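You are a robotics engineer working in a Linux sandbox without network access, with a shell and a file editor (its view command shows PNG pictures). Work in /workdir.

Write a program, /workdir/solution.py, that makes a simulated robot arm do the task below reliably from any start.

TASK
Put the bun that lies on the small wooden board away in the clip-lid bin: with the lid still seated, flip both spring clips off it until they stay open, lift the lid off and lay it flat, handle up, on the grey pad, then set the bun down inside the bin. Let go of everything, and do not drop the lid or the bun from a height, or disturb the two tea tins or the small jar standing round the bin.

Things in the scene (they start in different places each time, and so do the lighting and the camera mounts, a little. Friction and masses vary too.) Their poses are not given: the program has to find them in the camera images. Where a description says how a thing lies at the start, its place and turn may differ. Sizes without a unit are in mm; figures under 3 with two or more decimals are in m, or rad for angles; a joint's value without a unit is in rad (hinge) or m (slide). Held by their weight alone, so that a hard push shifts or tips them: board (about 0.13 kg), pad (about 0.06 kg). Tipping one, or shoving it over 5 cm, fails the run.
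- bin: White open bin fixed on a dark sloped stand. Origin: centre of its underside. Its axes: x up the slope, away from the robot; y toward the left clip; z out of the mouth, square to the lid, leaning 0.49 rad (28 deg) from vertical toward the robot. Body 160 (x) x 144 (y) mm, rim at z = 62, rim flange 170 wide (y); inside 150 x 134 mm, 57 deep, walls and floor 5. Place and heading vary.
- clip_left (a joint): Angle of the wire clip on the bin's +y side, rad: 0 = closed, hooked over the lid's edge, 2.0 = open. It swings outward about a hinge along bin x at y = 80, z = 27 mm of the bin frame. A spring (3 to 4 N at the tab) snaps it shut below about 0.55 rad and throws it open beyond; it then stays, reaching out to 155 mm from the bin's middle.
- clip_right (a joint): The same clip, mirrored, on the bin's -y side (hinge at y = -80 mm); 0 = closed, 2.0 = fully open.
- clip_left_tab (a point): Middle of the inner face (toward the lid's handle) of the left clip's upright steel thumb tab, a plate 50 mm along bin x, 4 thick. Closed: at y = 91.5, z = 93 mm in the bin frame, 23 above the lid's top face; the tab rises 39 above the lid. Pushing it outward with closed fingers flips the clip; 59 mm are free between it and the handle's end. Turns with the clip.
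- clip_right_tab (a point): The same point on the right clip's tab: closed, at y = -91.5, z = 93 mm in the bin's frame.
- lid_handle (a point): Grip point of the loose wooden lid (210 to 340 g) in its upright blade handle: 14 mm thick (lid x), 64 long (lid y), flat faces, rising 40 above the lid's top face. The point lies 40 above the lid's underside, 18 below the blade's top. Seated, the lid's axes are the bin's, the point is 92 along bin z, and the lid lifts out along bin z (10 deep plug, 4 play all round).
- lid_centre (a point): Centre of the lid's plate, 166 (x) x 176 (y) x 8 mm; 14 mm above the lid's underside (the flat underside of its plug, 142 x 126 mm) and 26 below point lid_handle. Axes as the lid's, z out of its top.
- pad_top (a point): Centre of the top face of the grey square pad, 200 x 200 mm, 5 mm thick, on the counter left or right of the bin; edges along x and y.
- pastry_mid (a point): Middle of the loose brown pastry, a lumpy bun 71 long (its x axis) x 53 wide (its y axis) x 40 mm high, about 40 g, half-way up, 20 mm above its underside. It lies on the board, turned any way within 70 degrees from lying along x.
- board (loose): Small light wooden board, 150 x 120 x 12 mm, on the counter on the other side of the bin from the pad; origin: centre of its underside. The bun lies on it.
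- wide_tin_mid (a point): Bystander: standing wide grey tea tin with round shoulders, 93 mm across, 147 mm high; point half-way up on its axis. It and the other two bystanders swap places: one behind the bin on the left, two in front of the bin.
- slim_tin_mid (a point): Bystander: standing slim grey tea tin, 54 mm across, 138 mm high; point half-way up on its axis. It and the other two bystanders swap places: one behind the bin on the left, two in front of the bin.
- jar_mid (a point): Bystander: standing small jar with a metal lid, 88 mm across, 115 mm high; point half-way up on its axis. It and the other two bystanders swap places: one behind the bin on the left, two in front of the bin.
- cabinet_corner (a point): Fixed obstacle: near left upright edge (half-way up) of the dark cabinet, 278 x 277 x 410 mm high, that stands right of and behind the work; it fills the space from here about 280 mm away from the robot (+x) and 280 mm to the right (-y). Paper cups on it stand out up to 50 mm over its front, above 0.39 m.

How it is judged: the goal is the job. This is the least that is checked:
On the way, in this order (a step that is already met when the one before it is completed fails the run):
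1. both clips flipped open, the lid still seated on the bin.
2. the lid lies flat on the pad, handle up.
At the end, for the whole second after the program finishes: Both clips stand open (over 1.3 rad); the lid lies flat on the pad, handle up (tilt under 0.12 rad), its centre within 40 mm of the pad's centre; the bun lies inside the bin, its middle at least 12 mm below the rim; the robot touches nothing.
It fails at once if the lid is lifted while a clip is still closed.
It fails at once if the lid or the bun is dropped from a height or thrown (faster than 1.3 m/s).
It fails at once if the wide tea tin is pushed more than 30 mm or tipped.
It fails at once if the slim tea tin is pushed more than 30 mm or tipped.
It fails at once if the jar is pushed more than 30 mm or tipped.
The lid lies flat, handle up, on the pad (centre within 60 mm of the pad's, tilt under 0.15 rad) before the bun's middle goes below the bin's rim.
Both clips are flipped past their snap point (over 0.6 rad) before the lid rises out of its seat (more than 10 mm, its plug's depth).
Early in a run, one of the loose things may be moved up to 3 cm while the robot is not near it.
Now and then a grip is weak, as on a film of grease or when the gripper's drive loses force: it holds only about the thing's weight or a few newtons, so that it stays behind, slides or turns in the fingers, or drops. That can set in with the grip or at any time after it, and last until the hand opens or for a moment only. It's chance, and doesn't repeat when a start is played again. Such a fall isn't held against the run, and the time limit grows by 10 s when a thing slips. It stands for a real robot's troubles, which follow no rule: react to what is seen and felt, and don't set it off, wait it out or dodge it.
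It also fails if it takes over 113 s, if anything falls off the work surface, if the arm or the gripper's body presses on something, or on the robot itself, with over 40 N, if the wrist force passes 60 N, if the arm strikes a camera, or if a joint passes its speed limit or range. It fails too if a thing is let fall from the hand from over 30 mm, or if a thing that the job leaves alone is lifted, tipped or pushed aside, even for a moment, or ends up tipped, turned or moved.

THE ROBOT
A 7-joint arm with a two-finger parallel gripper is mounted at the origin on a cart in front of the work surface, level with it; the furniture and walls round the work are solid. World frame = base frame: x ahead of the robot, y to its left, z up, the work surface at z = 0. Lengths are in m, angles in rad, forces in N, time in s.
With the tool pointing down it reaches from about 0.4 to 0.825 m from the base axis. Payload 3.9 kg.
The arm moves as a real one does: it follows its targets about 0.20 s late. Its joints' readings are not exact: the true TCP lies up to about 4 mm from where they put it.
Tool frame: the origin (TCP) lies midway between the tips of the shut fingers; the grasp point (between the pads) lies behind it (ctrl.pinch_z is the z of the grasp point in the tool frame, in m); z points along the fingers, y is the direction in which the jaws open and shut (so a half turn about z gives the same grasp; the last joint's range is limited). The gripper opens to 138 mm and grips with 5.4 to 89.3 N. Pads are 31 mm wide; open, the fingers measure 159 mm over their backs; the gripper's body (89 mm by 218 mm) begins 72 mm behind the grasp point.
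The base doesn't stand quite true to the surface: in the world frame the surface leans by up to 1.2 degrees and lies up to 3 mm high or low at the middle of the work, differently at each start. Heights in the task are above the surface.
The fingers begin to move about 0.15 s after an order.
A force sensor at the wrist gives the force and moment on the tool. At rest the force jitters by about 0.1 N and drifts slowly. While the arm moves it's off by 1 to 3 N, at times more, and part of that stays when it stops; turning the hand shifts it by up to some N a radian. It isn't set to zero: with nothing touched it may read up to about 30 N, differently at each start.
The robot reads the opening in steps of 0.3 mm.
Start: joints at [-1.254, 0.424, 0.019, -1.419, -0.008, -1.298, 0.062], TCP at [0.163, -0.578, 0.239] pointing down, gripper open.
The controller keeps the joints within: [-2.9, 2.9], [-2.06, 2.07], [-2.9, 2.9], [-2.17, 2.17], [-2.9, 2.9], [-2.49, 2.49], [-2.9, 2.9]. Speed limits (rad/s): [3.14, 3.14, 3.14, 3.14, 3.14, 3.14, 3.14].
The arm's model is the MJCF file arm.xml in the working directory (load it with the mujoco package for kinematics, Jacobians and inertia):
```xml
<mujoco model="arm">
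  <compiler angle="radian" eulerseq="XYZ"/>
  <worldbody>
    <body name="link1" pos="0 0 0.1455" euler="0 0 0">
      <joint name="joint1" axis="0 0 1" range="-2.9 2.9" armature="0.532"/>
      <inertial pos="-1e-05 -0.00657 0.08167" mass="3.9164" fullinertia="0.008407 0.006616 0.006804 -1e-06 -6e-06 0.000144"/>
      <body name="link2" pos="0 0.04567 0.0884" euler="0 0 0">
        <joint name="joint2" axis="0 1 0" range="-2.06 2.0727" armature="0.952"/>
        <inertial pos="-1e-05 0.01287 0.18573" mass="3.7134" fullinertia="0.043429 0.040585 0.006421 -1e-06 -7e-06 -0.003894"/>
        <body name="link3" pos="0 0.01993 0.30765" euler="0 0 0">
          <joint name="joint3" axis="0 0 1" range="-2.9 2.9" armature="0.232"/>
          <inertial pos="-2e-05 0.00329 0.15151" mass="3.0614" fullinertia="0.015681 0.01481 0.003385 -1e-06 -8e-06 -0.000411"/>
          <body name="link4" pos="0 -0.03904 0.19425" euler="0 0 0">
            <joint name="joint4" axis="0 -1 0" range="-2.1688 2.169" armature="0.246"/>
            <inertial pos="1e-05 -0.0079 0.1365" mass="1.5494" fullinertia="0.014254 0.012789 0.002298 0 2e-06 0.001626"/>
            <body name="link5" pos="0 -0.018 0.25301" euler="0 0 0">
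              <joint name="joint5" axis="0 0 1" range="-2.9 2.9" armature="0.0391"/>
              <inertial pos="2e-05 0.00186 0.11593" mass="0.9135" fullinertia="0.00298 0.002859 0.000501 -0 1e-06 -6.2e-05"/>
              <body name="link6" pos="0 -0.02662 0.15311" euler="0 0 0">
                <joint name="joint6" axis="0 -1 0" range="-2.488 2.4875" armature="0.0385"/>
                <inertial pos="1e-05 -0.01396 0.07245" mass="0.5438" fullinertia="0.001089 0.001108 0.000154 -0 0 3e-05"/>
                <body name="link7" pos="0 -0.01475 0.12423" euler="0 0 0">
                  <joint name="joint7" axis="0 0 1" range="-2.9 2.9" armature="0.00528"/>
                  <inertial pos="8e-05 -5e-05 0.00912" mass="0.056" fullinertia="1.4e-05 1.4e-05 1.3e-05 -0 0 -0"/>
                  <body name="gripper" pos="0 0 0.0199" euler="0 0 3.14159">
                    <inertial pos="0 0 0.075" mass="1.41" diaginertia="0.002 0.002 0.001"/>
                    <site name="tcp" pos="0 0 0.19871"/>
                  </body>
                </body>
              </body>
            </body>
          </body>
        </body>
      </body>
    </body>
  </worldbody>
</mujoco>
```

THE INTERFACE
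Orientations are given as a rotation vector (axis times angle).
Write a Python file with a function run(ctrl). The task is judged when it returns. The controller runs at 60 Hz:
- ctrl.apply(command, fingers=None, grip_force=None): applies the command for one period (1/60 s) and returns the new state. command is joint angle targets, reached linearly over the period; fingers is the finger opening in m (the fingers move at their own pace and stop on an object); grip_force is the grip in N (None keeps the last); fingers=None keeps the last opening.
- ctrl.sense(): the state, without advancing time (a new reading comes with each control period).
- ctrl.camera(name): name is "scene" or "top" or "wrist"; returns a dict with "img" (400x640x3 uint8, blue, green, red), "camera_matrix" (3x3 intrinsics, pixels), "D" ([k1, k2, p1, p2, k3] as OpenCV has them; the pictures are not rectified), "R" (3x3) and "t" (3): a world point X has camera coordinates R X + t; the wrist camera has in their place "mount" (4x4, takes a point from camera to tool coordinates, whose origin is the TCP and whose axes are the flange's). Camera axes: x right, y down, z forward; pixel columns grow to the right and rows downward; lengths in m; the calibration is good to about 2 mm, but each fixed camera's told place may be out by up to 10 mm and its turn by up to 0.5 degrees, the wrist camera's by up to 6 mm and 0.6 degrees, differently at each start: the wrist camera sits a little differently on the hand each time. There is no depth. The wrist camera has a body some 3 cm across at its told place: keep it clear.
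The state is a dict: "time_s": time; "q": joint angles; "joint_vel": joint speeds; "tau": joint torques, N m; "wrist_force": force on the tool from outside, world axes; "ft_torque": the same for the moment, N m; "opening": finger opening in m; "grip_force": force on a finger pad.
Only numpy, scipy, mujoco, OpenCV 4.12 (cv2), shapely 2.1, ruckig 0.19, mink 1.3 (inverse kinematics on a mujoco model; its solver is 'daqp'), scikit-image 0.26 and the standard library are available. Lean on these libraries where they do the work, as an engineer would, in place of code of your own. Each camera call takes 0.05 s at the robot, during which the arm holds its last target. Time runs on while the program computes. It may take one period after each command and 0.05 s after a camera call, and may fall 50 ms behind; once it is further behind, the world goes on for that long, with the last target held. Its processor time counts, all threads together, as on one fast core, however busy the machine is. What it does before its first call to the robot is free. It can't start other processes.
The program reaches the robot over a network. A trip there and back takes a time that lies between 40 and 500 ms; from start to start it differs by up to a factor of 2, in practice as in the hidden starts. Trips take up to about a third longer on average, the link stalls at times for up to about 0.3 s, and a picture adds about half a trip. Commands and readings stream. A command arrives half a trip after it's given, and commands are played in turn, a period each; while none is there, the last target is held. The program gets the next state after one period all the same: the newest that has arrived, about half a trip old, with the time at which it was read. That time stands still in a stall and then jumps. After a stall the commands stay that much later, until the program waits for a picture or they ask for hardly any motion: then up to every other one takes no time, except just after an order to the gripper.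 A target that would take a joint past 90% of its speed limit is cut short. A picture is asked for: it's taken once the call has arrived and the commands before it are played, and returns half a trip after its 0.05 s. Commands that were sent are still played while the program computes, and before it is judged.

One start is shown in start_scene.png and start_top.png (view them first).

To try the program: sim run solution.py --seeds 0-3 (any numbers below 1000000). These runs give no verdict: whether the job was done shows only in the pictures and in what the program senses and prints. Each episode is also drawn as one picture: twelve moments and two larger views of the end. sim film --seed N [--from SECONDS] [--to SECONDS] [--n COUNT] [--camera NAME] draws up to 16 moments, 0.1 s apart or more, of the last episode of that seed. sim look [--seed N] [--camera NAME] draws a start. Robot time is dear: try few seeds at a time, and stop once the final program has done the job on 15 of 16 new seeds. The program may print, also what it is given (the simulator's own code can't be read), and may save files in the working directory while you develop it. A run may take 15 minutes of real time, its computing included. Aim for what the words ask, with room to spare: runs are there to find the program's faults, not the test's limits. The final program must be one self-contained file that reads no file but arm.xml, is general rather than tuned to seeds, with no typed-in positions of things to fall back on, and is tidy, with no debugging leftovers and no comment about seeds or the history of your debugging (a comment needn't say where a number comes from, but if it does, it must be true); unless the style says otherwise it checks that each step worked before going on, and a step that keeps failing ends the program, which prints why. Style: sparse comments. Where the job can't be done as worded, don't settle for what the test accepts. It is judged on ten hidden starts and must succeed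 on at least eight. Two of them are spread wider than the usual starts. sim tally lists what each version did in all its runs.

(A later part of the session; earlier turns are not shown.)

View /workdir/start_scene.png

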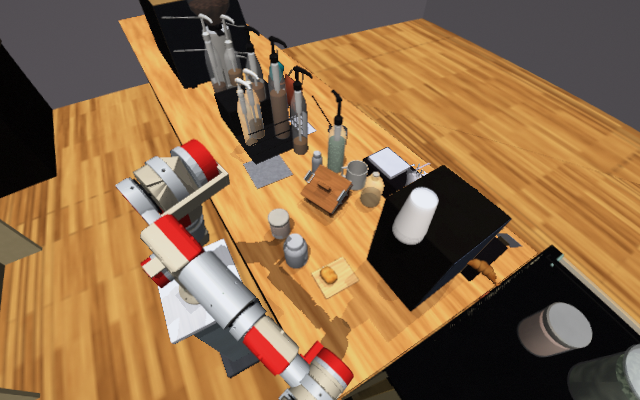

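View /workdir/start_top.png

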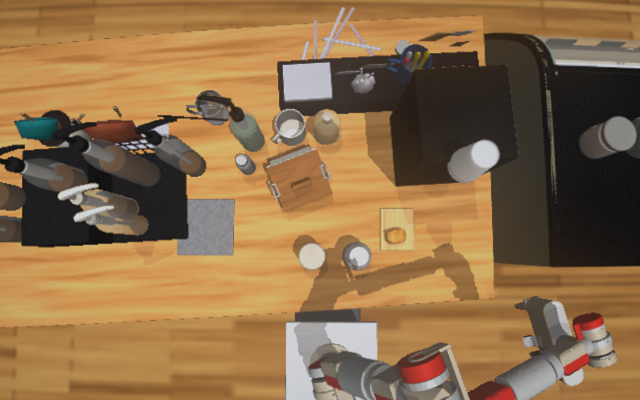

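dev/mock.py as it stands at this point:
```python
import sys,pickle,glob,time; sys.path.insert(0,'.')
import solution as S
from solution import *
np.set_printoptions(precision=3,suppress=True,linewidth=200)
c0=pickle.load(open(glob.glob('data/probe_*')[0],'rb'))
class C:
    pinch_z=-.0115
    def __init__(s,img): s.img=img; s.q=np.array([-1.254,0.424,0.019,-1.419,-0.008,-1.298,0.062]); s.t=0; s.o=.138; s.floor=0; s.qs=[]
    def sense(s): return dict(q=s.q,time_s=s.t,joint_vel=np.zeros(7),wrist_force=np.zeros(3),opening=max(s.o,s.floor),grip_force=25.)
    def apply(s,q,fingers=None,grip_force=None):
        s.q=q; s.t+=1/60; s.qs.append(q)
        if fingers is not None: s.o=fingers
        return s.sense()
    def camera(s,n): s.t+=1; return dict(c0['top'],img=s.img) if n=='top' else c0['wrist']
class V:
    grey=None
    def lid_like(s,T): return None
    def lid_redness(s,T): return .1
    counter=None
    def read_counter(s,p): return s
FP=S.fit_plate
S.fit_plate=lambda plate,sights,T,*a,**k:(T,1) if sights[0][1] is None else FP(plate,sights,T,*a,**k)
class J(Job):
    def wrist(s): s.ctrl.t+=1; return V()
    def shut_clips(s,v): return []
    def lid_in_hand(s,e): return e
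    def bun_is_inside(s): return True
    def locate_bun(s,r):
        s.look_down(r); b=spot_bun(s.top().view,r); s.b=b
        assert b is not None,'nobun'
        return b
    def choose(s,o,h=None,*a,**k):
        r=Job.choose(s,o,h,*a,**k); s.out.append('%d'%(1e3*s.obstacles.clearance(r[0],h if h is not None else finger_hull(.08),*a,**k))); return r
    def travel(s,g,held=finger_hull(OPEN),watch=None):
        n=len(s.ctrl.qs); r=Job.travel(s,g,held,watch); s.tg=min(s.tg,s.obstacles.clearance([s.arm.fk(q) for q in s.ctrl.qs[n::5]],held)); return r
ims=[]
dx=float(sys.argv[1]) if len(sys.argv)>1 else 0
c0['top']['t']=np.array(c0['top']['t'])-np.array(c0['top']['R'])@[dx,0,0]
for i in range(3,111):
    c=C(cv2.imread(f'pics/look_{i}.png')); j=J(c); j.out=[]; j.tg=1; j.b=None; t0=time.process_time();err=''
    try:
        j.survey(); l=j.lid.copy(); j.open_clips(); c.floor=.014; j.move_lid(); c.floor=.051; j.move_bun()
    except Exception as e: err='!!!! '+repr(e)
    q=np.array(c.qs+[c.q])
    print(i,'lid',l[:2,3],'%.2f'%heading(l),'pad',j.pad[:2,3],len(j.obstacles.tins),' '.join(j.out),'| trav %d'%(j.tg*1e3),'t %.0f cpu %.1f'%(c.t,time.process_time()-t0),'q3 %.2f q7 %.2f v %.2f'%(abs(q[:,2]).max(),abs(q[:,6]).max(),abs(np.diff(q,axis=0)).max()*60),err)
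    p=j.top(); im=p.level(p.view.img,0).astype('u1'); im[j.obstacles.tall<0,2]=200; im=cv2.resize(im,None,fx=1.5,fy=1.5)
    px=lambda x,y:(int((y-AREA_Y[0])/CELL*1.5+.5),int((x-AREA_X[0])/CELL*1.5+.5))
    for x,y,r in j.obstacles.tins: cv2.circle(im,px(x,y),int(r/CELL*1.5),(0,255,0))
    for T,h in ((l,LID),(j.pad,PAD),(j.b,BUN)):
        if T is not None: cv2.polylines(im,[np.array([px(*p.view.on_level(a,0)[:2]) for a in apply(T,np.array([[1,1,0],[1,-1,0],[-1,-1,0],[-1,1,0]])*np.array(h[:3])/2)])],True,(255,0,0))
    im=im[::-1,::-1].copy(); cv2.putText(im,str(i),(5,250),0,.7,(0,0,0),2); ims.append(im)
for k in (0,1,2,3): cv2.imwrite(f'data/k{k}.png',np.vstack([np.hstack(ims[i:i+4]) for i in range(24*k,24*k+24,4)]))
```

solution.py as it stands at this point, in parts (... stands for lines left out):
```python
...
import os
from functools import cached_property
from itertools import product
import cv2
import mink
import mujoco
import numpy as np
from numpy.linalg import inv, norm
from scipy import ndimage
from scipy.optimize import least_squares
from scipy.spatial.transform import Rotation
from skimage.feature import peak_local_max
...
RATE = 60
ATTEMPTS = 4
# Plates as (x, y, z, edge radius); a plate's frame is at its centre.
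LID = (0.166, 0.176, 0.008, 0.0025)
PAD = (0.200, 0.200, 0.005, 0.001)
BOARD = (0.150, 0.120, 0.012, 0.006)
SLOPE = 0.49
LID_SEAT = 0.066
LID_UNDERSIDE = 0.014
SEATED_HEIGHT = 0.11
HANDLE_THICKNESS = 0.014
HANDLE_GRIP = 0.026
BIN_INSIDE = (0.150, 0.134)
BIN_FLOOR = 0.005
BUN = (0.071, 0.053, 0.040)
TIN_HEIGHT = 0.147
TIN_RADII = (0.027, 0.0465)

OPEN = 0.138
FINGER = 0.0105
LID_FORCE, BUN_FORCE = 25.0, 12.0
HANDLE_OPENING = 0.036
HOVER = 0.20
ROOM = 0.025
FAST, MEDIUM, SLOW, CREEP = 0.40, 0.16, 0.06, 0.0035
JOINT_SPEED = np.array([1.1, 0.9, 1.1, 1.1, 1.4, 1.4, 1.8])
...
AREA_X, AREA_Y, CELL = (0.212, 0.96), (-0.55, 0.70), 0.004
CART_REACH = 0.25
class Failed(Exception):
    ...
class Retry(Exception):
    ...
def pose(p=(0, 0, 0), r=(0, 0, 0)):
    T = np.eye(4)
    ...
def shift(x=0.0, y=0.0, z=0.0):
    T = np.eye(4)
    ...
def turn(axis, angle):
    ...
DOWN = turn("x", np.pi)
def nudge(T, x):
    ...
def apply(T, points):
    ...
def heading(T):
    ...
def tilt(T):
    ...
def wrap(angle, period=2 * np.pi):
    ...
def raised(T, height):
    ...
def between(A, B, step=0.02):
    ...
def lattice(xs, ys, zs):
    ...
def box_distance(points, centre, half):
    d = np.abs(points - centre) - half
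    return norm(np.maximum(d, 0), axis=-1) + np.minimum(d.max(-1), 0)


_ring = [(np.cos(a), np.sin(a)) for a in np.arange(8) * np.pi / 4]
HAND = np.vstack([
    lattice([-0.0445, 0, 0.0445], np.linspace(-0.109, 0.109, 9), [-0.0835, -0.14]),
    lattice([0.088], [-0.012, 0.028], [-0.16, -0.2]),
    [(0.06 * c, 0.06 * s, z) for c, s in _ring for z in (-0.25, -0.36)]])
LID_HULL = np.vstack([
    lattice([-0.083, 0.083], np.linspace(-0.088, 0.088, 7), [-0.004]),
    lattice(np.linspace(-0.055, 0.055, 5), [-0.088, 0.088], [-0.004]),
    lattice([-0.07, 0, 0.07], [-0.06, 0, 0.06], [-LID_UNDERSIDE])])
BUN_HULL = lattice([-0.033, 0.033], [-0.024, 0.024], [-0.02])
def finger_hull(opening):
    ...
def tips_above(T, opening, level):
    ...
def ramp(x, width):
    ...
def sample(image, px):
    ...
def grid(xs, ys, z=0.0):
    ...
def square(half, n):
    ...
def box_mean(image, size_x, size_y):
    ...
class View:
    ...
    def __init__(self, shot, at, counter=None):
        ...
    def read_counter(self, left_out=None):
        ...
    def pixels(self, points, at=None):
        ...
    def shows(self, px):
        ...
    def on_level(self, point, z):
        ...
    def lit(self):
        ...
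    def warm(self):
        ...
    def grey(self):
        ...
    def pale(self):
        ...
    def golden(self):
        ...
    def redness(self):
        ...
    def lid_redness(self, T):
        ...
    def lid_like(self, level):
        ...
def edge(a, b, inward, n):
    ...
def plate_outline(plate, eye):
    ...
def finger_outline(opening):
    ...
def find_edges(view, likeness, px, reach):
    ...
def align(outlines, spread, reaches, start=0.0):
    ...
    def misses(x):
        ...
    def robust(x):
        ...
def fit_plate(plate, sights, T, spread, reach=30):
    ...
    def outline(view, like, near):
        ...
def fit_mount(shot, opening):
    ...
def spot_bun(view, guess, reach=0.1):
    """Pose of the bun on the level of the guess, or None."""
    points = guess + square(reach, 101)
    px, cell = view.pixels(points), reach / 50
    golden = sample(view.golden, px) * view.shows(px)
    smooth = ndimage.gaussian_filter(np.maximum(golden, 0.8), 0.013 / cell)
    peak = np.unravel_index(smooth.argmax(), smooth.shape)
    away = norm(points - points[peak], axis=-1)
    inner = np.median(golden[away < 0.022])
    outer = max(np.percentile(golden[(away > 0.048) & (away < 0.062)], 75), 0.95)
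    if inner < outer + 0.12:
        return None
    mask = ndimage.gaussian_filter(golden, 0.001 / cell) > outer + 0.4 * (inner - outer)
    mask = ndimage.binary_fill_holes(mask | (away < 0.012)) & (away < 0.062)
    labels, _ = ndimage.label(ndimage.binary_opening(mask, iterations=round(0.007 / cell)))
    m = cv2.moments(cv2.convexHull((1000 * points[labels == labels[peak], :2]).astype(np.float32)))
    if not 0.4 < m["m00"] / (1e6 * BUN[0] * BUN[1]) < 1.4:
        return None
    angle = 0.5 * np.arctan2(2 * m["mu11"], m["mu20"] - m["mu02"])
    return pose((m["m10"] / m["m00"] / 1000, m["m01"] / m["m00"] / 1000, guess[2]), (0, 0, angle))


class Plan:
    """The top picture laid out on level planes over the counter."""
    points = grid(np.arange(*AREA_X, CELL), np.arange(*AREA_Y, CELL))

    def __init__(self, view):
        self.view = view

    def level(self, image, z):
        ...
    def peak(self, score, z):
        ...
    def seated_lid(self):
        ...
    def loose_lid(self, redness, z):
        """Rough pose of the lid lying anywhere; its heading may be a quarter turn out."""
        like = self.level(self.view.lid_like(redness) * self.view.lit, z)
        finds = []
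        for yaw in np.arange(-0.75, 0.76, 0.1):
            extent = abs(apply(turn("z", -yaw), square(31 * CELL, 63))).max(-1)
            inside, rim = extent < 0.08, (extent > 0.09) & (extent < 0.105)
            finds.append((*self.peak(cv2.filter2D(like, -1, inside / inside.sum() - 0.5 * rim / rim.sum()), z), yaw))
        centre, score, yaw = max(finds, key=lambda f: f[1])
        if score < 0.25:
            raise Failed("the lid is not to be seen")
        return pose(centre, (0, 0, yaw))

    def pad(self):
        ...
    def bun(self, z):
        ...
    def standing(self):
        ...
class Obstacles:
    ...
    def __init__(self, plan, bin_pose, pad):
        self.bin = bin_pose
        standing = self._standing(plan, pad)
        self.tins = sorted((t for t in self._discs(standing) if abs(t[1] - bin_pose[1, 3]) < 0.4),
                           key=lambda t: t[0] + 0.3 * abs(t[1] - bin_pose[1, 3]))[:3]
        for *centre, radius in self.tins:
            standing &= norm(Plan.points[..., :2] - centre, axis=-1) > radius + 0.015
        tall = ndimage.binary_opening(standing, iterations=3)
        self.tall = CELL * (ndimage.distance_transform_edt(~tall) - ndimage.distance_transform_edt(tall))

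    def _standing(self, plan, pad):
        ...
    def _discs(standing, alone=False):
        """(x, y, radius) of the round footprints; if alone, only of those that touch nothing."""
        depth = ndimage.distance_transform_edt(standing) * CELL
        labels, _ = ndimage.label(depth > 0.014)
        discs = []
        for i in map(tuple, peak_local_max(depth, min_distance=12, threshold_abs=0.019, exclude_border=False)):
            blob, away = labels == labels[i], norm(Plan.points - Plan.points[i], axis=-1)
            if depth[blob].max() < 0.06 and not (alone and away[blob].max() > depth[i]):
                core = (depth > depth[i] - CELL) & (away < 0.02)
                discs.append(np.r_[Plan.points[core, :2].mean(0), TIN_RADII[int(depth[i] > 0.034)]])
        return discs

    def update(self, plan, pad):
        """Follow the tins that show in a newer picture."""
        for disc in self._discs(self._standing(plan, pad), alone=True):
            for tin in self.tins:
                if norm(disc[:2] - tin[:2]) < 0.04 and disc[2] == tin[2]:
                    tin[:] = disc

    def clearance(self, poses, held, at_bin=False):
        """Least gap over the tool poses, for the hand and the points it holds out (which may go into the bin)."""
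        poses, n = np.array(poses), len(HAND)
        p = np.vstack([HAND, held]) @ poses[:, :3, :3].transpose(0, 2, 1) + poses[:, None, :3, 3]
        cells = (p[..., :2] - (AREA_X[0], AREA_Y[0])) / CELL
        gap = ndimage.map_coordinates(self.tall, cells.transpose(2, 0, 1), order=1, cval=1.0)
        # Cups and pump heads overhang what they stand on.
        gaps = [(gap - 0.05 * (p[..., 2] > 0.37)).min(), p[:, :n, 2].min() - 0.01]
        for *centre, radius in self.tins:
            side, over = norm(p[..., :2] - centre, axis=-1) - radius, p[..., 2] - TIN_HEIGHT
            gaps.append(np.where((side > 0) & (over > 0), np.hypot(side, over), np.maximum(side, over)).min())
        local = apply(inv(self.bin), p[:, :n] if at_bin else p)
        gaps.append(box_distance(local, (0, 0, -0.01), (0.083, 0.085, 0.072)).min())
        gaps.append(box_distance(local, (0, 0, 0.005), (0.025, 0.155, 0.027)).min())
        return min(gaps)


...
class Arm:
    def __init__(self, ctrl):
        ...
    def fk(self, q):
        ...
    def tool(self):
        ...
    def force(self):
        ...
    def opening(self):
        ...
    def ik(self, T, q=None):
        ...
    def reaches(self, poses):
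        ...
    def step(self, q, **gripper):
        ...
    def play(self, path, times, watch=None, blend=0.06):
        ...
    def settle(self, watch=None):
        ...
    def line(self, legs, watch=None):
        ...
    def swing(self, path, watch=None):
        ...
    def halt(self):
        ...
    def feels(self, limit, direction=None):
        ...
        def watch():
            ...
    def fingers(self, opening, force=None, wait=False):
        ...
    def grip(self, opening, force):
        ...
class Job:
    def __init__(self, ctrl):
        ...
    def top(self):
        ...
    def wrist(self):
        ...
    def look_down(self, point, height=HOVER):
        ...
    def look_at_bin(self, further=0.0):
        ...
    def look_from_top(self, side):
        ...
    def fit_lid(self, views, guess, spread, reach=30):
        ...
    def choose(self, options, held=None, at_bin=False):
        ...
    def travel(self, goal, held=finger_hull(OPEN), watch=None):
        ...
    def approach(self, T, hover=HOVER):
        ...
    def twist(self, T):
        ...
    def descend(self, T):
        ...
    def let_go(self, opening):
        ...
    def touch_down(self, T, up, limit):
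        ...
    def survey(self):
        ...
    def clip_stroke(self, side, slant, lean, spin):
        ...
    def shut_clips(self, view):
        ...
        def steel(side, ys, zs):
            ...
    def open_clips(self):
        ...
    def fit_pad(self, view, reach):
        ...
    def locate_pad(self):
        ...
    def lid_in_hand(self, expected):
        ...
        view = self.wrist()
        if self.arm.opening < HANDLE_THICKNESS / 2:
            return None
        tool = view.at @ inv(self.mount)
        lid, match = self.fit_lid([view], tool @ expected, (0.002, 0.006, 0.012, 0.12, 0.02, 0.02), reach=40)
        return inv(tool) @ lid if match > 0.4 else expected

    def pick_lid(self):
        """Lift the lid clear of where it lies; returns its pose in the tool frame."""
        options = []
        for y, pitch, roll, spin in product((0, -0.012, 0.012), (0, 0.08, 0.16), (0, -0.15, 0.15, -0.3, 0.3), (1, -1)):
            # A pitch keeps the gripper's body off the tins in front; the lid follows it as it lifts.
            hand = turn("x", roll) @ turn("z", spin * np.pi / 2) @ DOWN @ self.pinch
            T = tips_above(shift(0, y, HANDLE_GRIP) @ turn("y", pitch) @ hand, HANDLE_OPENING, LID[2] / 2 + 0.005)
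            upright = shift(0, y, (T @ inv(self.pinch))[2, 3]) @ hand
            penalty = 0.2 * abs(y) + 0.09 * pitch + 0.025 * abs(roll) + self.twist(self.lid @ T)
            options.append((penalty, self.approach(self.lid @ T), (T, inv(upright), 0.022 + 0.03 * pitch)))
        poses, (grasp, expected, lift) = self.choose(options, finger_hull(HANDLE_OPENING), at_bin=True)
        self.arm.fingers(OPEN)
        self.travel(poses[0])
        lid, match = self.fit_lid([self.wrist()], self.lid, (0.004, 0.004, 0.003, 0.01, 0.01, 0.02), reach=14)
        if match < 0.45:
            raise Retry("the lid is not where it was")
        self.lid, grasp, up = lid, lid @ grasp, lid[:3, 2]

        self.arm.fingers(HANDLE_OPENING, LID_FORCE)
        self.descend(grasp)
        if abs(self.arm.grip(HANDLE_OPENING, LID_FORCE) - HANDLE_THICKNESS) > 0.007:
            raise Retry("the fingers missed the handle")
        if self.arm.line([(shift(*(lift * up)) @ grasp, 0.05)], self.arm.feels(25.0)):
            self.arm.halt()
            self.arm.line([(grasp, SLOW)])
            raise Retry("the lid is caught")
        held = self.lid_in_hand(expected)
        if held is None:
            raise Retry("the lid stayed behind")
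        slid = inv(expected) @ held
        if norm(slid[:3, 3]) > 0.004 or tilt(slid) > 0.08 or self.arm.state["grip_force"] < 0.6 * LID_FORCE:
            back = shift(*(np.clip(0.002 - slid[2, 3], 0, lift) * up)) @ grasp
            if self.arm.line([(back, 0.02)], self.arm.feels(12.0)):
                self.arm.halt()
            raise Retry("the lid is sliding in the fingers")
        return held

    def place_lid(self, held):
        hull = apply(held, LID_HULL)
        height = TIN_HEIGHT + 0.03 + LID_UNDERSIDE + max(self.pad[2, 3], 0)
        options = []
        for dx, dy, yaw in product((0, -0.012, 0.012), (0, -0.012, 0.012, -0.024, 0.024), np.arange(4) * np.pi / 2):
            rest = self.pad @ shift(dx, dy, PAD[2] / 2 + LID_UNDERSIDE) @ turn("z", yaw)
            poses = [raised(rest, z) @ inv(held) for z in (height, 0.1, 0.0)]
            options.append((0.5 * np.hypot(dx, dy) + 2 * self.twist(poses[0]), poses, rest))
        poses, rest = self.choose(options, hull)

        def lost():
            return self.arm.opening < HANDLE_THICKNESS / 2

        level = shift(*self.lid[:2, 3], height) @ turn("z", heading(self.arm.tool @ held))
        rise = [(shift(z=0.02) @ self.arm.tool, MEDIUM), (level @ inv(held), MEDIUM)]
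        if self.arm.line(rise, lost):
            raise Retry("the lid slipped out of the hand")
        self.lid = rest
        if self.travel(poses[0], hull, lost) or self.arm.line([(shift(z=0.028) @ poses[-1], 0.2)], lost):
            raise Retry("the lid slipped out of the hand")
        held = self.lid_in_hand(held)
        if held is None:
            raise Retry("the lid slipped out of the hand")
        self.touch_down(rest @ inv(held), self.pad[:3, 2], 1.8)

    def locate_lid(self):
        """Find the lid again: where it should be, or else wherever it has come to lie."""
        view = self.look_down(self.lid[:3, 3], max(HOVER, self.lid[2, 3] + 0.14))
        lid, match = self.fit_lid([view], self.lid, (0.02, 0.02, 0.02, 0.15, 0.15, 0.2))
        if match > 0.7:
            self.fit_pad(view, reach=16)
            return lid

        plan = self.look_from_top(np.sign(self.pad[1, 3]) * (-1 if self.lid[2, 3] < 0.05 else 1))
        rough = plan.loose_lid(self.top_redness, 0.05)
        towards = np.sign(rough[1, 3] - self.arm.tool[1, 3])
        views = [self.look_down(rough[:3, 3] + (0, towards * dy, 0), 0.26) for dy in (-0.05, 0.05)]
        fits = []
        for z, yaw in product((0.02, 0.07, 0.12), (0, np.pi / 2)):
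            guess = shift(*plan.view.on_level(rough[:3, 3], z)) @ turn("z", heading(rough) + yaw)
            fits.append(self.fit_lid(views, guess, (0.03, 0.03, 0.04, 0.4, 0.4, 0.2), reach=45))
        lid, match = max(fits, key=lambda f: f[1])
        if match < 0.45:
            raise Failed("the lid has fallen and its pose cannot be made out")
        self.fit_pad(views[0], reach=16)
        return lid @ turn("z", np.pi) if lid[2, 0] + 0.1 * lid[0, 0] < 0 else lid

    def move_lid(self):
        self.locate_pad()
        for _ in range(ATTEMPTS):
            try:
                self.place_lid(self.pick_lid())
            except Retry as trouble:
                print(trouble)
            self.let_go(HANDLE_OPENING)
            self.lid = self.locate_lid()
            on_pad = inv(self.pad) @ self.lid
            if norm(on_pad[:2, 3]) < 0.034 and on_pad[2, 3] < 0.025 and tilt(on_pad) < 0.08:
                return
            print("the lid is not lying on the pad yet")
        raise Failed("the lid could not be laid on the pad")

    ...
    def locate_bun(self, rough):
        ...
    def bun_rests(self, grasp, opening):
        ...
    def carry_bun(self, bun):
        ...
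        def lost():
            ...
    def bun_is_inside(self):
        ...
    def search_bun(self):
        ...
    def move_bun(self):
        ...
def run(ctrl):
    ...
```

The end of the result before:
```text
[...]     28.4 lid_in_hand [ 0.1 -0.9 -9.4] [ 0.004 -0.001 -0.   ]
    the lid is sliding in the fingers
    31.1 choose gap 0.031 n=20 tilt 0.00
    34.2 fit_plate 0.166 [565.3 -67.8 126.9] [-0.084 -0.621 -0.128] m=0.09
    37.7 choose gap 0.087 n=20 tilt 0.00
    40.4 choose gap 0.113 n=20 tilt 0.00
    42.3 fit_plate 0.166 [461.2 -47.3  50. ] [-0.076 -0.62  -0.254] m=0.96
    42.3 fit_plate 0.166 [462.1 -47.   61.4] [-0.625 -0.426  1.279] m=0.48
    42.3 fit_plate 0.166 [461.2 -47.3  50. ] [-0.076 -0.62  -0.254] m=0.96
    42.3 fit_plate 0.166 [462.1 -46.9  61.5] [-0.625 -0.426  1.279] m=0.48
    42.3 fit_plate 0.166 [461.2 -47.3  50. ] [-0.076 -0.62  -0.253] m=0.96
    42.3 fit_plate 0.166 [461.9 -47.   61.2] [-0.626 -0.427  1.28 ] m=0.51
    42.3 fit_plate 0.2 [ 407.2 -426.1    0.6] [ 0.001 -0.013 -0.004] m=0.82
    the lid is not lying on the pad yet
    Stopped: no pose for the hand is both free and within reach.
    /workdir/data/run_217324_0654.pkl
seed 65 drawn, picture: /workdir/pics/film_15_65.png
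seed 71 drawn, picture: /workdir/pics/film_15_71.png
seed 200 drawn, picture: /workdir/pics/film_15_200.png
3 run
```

```bash
cd /workdir; cat solution.py > dev/touch.py; cat >> dev/touch.py <<'E'

def run(ctrl):
    j=Job(ctrl); j.survey(); a=j.arm
    crest=apply(j.lid,(0.0805,0,0.0015))+(0,0,0.0025); print('crest',crest)
    a.fingers(0.036,wait=True)
    for d,spin in ((0.120,1),(0.103,1),(0.085,1),(0.065,1),(0.103,-1)):
        T=lambda z: shift(*crest)@turn('z',heading(j.lid))@shift(d,0,z)@turn('z',spin*np.pi/2)@DOWN
        j.travel(T(0.05)); a.line([(T(-0.072),0.12)]); a.settle()
        w=a.feels(2.0,np.array([0,0,1.])); hit=a.line([(T(-0.115),0.006)],w)
        print('offset',d,spin,hit,'depth behind TCP %.1f'%((crest[2]-a.fk(a.state['q'])[2,3])*1e3))
        a.halt(); a.line([(T(0.05),0.15)])
E
sim run dev/touch.py --seeds 59
python - <<'E'
import sys,pickle,glob,time; sys.path.insert(0,'/workdir')
from solution import *
c=pickle.load(open(glob.glob('/workdir/data/probe_*')[0],'rb'))['top']; S=np.eye(4);S[:3,:3]=c['R'];S[:3,3]=c['t']; R=[];ims=[]
for i in range(3,111):
    V=View(dict(c,img=cv2.imread(f'/workdir/pics/look_{i}.png')),inv(S)).read_counter(); p=Plan(V); o=Obstacles(p,p.seated_lid()@shift(z=-.066),p.pad())
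    big=[t for t in o.tins if t[2]>.04]
    if len(big)!=2 or len(o.tins)!=3: print(i,o.tins); continue
    w=[np.median(sample(V.warm,V.pixels(square(.018,5)+[*t[:2],.13]))) for t in big]; R.append(abs(w[0]-w[1]))
    ims.append(np.vstack([sample(V.img,V.pixels(square(.06,60)+[*big[k][:2],.13])) for k in np.argsort(w)]))
print(np.percentile(R,[0,5,50,100])); ims+=[ims[0]*0]*(108-len(ims))
cv2.imwrite('/workdir/data/m.png',np.vstack([np.hstack(ims[i:i+27]) for i in range(0,108,27)]))
E
```

View /workdir/data/m.png

```text
seed 59: stopped at 40.23 s: the force at the wrist passed 60 N (40.23 s, 0.16 s of it while the program computed)
  peaks (forces smoothed over 0.04 s; joint_speed as a share of its limit): {'wrist_N': 60.11, 'joint_speed': 0.59}
  printed:
    crest [0.562436   0.03515471 0.15136723]
    offset 0.12 1 True depth behind TCP 112.1
    offset 0.103 1 True depth behind TCP 92.0
    offset 0.085 1 True depth behind TCP 92.0
seed 59 drawn, picture: /workdir/pics/film_16_59.png
1 run
[5.73829748e-05 2.99266109e-02 1.09785676e-01 1.47616670e-01]
[ WARN:0@18.468] global loadsave.cpp:1063 imwrite_ Unsupported depth image for selected encoder is fallbacked to CV_8U.
```

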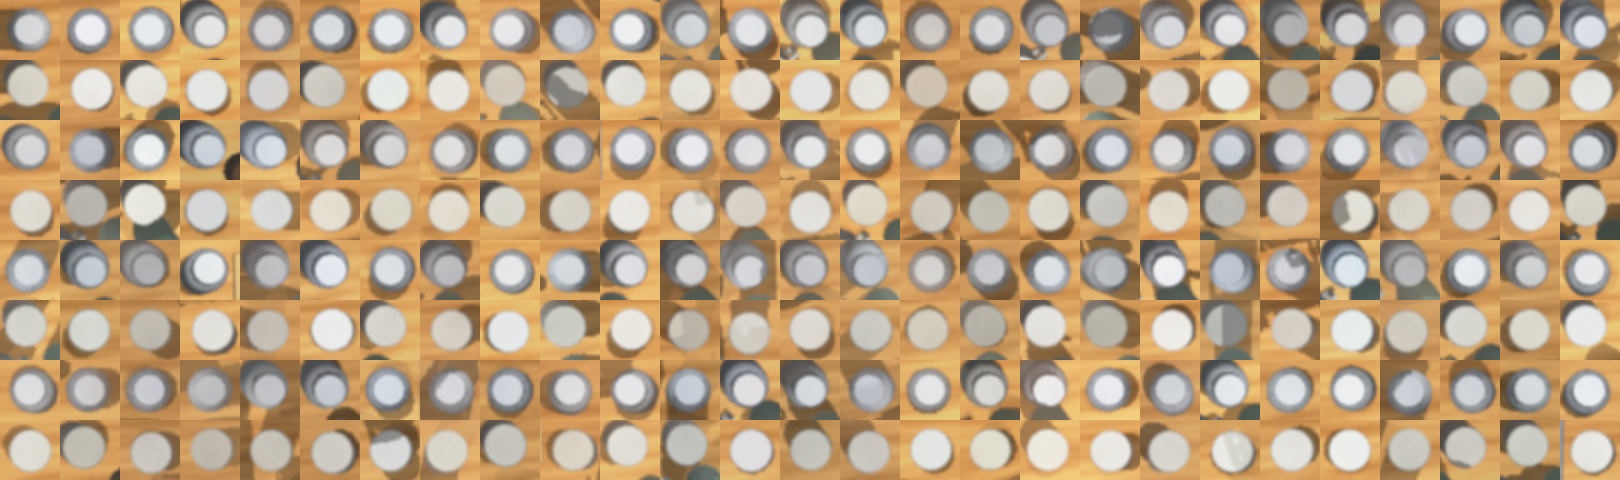

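```bash
cd /workdir; python - <<'E'
exec(open('dev/ed.py').read())
sub("SEATED_HEIGHT = 0.11\n","SEATED_HEIGHT = 0.111\n")
sub("TIN_HEIGHT = 0.147\nTIN_RADII = (0.027, 0.0465)","SLIM_TIN, WIDE_TIN, JAR = (0.027, 0.138), (0.0465, 0.147), (0.0465, 0.115)  # radius, height")
sub("TIN_HEIGHT + 0.03 + LID_UNDERSIDE + max(self.pad[2, 3], 0)","WIDE_TIN[1] + 0.03 + LID_UNDERSIDE + max(self.pad[2, 3], self.obstacles.floor)")
sub("    lattice([-0.0445, 0, 0.0445], np.linspace(-0.109, 0.109, 9), [-0.0835, -0.14]),\n",
"    lattice([-0.0445, 0, 0.0445], np.linspace(-0.07, 0.07, 6), [-0.0835, -0.14]),\n    lattice([-0.0445, 0, 0.0445], [-0.109, -0.09, 0.09, 0.109], [-0.0915, -0.14]),\n")
sub('''        self.bin = bin_pose
''','''        self.bin = bin_pose
        self.floor = apply(bin_pose, (0, 0, LID_SEAT))[2] - SEATED_HEIGHT
''')
sub('''        for *centre, radius in self.tins:
            standing &=''','''        wide = [t for t in self.tins if t[2] == WIDE_TIN[0]]
        if len(wide) == 2:
            # The jar's lid is a warmer white than the tin's.
            tops = [plan.view.pixels(square(0.018, 5) + (*t[:2], 0.13)) for t in wide]
            warm = [np.median(sample(plan.view.warm, px)) for px in tops]
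            if np.ptp(warm) > 0.05:
                wide[np.argmax(warm)][2:] = JAR
        for *centre, radius, _ in self.tins:
            standing &=''')
sub("TIN_RADII[int(depth[i] > 0.034)]","WIDE_TIN if depth[i] > 0.034 else SLIM_TIN")
sub("(x, y, radius) of","(x, y, radius, height) of")
sub("tin[:] = disc","tin[:2] = disc[:2]")
sub('''        for *centre, radius in self.tins:
            side, over = norm(p[..., :2] - centre, axis=-1) - radius, p[..., 2] - TIN_HEIGHT
''','''        for *centre, radius, height in self.tins:
            # Heights are known better than places, so a gap overhead counts double.
            side, over = norm(p[..., :2] - centre, axis=-1) - radius, 2 * (p[..., 2] - self.floor - height)
''')
rep("    def pick_lid(","    def place_lid(",'''    def lid_grasps(self):
        """Ways to take the handle. Square to it is best, for a lid that slides then goes back where it was."""
        options = []
        for (y, z), pitch, roll, spin in product(product((0, -0.012, 0.012), (0, 0.005)), (0, 0.08, 0.16, 0.3, 0.45),
                                                 (0, -0.15, 0.15, -0.3, 0.3), (1, -1)):
            hand = turn("x", roll) @ turn("z", spin * np.pi / 2) @ DOWN @ self.pinch
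            opening = HANDLE_OPENING + 0.015 * pitch
            T = tips_above(shift(0, y, HANDLE_GRIP + z) @ turn("y", pitch) @ hand, opening, LID[2] / 2 + 0.005)
            aligned = shift(0, y, (T @ inv(self.pinch))[2, 3]) @ hand
            penalty = 0.2 * abs(y) + z + 0.2 * pitch + 0.025 * abs(roll) + self.twist(self.lid @ T)
            options.append((penalty, self.approach(self.lid @ T), (T, inv(aligned), pitch, opening)))
        return options

    def pick_lid(self):
        """Lift the lid clear of where it lies; returns its pose in the tool frame."""
        poses, (grasp, expected, pitch, opening) = self.choose(self.lid_grasps(), finger_hull(0.04), at_bin=True)
        self.arm.fingers(OPEN)
        self.travel(poses[0])
        lid, match = self.fit_lid([self.wrist()], self.lid, (0.004, 0.004, 0.003, 0.01, 0.01, 0.02), reach=14)
        if match < 0.45:
            raise Retry("the lid is not where it was")
        self.lid, grasp = lid, lid @ grasp
        seated = norm(lid[:3, 3] - apply(self.bin, (0, 0, LID_SEAT))) < 0.012
        lift = (0.02 + 0.05 * pitch) * (lid[:3, 2] if seated else np.array([0, 0, 1.0]))

        self.arm.fingers(opening, LID_FORCE)
        self.descend(grasp)
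        if abs(self.arm.grip(opening, LID_FORCE) - HANDLE_THICKNESS) > 0.004 + 0.035 * pitch:
            raise Retry("the fingers missed the handle")
        if self.arm.line([(shift(*lift) @ grasp, 0.05)], self.arm.feels(25.0)):
            self.arm.halt()
            self.arm.line([(grasp, SLOW)])
            raise Retry("the lid is caught")
        held = self.lid_in_hand(expected)
        if held is None:
            raise Retry("the lid stayed behind")
        slid = inv(expected) @ held
        if (norm(slid[1:3, 3]) > 0.005 + 0.03 * pitch or tilt(slid) > 0.08
                or self.arm.state["grip_force"] < 0.6 * LID_FORCE):
            self.put_lid_back(held, grasp @ expected)
            raise Retry("the lid is sliding in the fingers")
        return held

    def put_lid_back(self, held, as_gripped):
        # Aimed a little up the slope, from where the lid settles into its seat.
        ways = [(penalty, [T @ shift(0.002, 0, 0.002) @ inv(held)], None)
                for penalty, T in ((0.0, self.lid), (0.05, as_gripped))]
        (T,), _ = self.choose(ways, finger_hull(0.04), at_bin=True)
        watch = self.arm.feels(8.0)
        if self.arm.line([(T, 0.015)], watch) or self.arm.settle(watch):
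            self.arm.halt()

''')
sub('''        level = shift(*self.lid[:2, 3], height) @ turn("z", heading(self.arm.tool @ held))
        rise = [(shift(z=0.02) @ self.arm.tool, MEDIUM), (level @ inv(held), MEDIUM)]
''','''        # Rise with the lid's low edge staying over where it was, clear of the tins and above the seat.
        lifted = self.arm.tool @ held
        over = self.lid[:2, 3] - 0.04 * tilt(self.lid) * self.lid[:2, 2]
        rise = [(shift(*(over - lifted[:2, 3]), 0.025) @ self.arm.tool, MEDIUM),
                (shift(*over, height) @ turn("z", heading(lifted)) @ inv(held), MEDIUM)]
''')
rep("    def locate_lid(","    def move_lid(",'''    def locate_lid(self):
        """Find the lid again: where it should be, else elsewhere in that picture, else from the top."""
        view = self.look_down(self.lid[:3, 3], max(HOVER, self.lid[2, 3] + 0.14))
        lid, match = self.fit_lid([view], self.lid, (0.02, 0.02, 0.02, 0.15, 0.15, 0.2))
        if match < 0.7:
            lid, match, view = self.find_fallen_lid(Plan(view), self.redness)
        if match < 0.6:
            side = np.sign(self.pad[1, 3]) * (-1 if self.lid[2, 3] < 0.05 else 1)
            lid, match, view = self.find_fallen_lid(self.look_from_top(side), self.top_redness)
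        if match < 0.45:
            raise Failed("the lid has fallen and its pose cannot be made out")
        self.fit_pad(view, reach=16)
        return lid @ turn("z", np.pi) if lid[2, 0] + 0.1 * lid[0, 0] < 0 else lid

    def find_fallen_lid(self, plan, redness):
        rough = plan.loose_lid(redness, 0.05)
        if rough is None:
            return None, 0.0, None
        view = self.look_down(rough[:3, 3], 0.25)
        rough = Plan(view).loose_lid(self.redness, 0.05)
        if rough is None:
            return None, 0.0, None
        guesses = [shift(*view.on_level(rough[:3, 3], z)) @ turn("z", heading(rough) + yaw)
                   for z, yaw in product((0.02, 0.07, 0.12), (0, np.pi / 2))]
        fits = [self.fit_lid([view], T, (0.03, 0.03, 0.04, 0.4, 0.4, 0.2), reach=45) for T in guesses]
        return *max(fits, key=lambda f: f[1]), view

''')
sub('''        if score < 0.25:
            raise Failed("the lid is not to be seen")
        return pose(centre, (0, 0, yaw))''','''        return pose(centre, (0, 0, yaw)) if score > 0.25 else None''')
sub("Rough pose of the lid lying anywhere; its heading may be a quarter turn out.","Rough pose of the lid lying anywhere, or None; its heading may be a quarter turn out.")
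sub("The top picture laid out","A picture laid out")
save()
E
sed -i 's/for x,y,r in j.obstacles/for x,y,r,_ in j.obstacles/; s/^    grey=None/    grey=None/' dev/mock.py
python - <<'E'
s=open('/workdir/dev/mock.py').read()
s=s.replace("*a,**k))); return r","*a,**k))+('(p%.2f)'%r[1][2] if isinstance(r[1],tuple) and len(r[1])==4 else '')); return r")
open('/workdir/dev/mock.py','w').write(s)
E
grep -n "def choose" -A2 dev/mock.py; (python dev/mock.py -0.04 > data/mock1.txt &  python dev/mock.py > data/mock.txt; wait);  for f in data/mock.txt data/mock1.txt; do echo $f; grep -E '!!!|^[a-z]| -?[0-9] \|| -?[0-9]\(' $f; grep -o '(p[0-9.]*)' $f | sort | uniq -c; done; head -20 data/mock.txt
```

```text
32:    def choose(s,o,h=None,*a,**k):
33-        r=Job.choose(s,o,h,*a,**k); s.out.append('%d'%(1e3*s.obstacles.clearance(r[0],h if h is not None else finger_hull(.08),*a,**k))+('(p%.2f)'%r[1][2] if isinstance(r[1],tuple) and len(r[1])==4 else '')); return r
34-    def travel(s,g,held=finger_hull(OPEN),watch=None):
data/mock.txt
    101 (p0.00)
      7 (p0.08)
data/mock1.txt
80 lid [0.43  0.018] -0.38 pad [0.248 0.394] 3 118 66 118 120 60(p0.16) 70 120 191 | trav 27 t 49 cpu 1.1 q3 0.42 q7 1.09 v 1.80 !!!! AssertionError('nobun')
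     79 (p0.00)
     17 (p0.08)
     12 (p0.16)
3 lid [0.558 0.011] -0.29 pad [0.408 0.354] 3 118 49 118 60 20(p0.00) 71 60 86 73 24 | trav 33 t 64 cpu 0.8 q3 0.33 q7 2.58 v 1.80 
4 lid [0.604 0.025] 0.08 pad [ 0.496 -0.278] 3 120 44 120 29 23(p0.00) 57 29 46 39 29 | trav 26 t 65 cpu 0.9 q3 0.02 q7 2.20 v 1.80 
5 lid [ 0.586 -0.032] -0.31 pad [0.424 0.294] 3 117 75 117 138 23(p0.00) 54 138 85 93 29 | trav 28 t 64 cpu 0.9 q3 0.02 q7 1.14 v 1.80 
6 lid [0.556 0.121] -0.15 pad [0.368 0.442] 3 119 36 119 33 21(p0.00) 23 34 97 94 29 | trav 22 t 64 cpu 0.9 q3 0.14 q7 2.37 v 1.80 
7 lid [0.606 0.12 ] -0.12 pad [ 0.476 -0.222] 3 119 46 119 41 22(p0.00) 56 41 45 48 26 | trav 28 t 65 cpu 0.9 q3 0.02 q7 2.48 v 1.80 
8 lid [0.606 0.163] -0.20 pad [ 0.452 -0.222] 3 118 53 118 81 49(p0.00) 33 81 28 30 27 | trav 28 t 65 cpu 0.8 q3 0.02 q7 2.30 v 1.80 
9 lid [0.557 0.107] 0.25 pad [ 0.42  -0.274] 3 120 83 120 90 25(p0.00) 107 90 27 31 29 | trav 26 t 64 cpu 0.8 q3 0.07 q7 2.06 v 1.80 
10 lid [0.639 0.038] 0.20 pad [ 0.448 -0.29 ] 3 118 36 118 61 31(p0.00) 89 61 44 20 25 | trav 23 t 65 cpu 0.7 q3 0.02 q7 2.24 v 1.80 
11 lid [0.602 0.039] -0.27 pad [ 0.436 -0.262] 3 119 48 119 86 30(p0.00) 37 86 27 28 24 | trav 24 t 64 cpu 0.7 q3 0.02 q7 1.59 v 1.68 
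12 lid [ 0.614 -0.018] -0.24 pad [0.468 0.346] 3 120 35 120 75 56(p0.00) 75 75 36 26 29 | trav 18 t 65 cpu 0.7 q3 0.02 q7 2.41 v 1.80 
13 lid [0.484 0.096] -0.29 pad [ 0.348 -0.294] 3 120 17 120 136 94(p0.00) 56 136 77 72 25 | trav 32 t 65 cpu 0.7 q3 0.55 q7 2.57 v 1.80 
14 lid [ 0.562 -0.012] -0.18 pad [0.416 0.306] 3 119 77 119 109 32(p0.00) 106 109 121 94 26 | trav 33 t 64 cpu 0.7 q3 0.27 q7 2.27 v 1.80 
15 lid [0.552 0.051] 0.30 pad [ 0.368 -0.246] 3 119 49 119 133 23(p0.00) 50 133 32 30 28 | trav 25 t 65 cpu 0.7 q3 0.02 q7 2.55 v 1.80 
16 lid [ 0.541 -0.024] -0.36 pad [ 0.404 -0.394] 3 120 62 120 121 26(p0.00) 94 121 144 61 23 | trav 34 t 63 cpu 0.8 q3 0.38 q7 1.07 v 1.60 
17 lid [0.65 0.01] -0.12 pad [ 0.52  -0.334] 3 120 27 120 29 80(p0.00) 26 29 74 63 25 | trav 4 t 66 cpu 0.7 q3 0.02 q7 2.23 v 1.80 
18 lid [0.614 0.022] -0.09 pad [ 0.464 -0.31 ] 3 120 65 120 71 22(p0.00) 97 71 51 62 29 | trav 25 t 65 cpu 0.8 q3 0.02 q7 2.27 v 1.80 
19 lid [0.607 0.116] -0.32 pad [0.468 0.398] 3 120 53 120 51 78(p0.00) 25 25 50 29 35 | trav 25 t 63 cpu 0.8 q3 0.02 q7 1.79 v 1.80 
20 lid [0.619 0.06 ] -0.34 pad [ 0.488 -0.318] 3 119 13 119 26 75(p0.00) 26 26 58 38 35 | trav 20 t 65 cpu 0.8 q3 0.02 q7 1.68 v 1.80 
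21 lid [0.62  0.091] 0.03 pad [0.496 0.426] 3 119 65 119 58 30(p0.00) 21 21 50 59 29 | trav 21 t 64 cpu 0.8 q3 0.02 q7 2.32 v 1.80 
22 lid [ 0.555 -0.022] -0.35 pad [ 0.396 -0.326] 3 119 83 119 89 28(p0.00) 79 89 131 90 29 | trav 26 t 63 cpu 0.8 q3 0.40 q7 1.21 v 1.78
```

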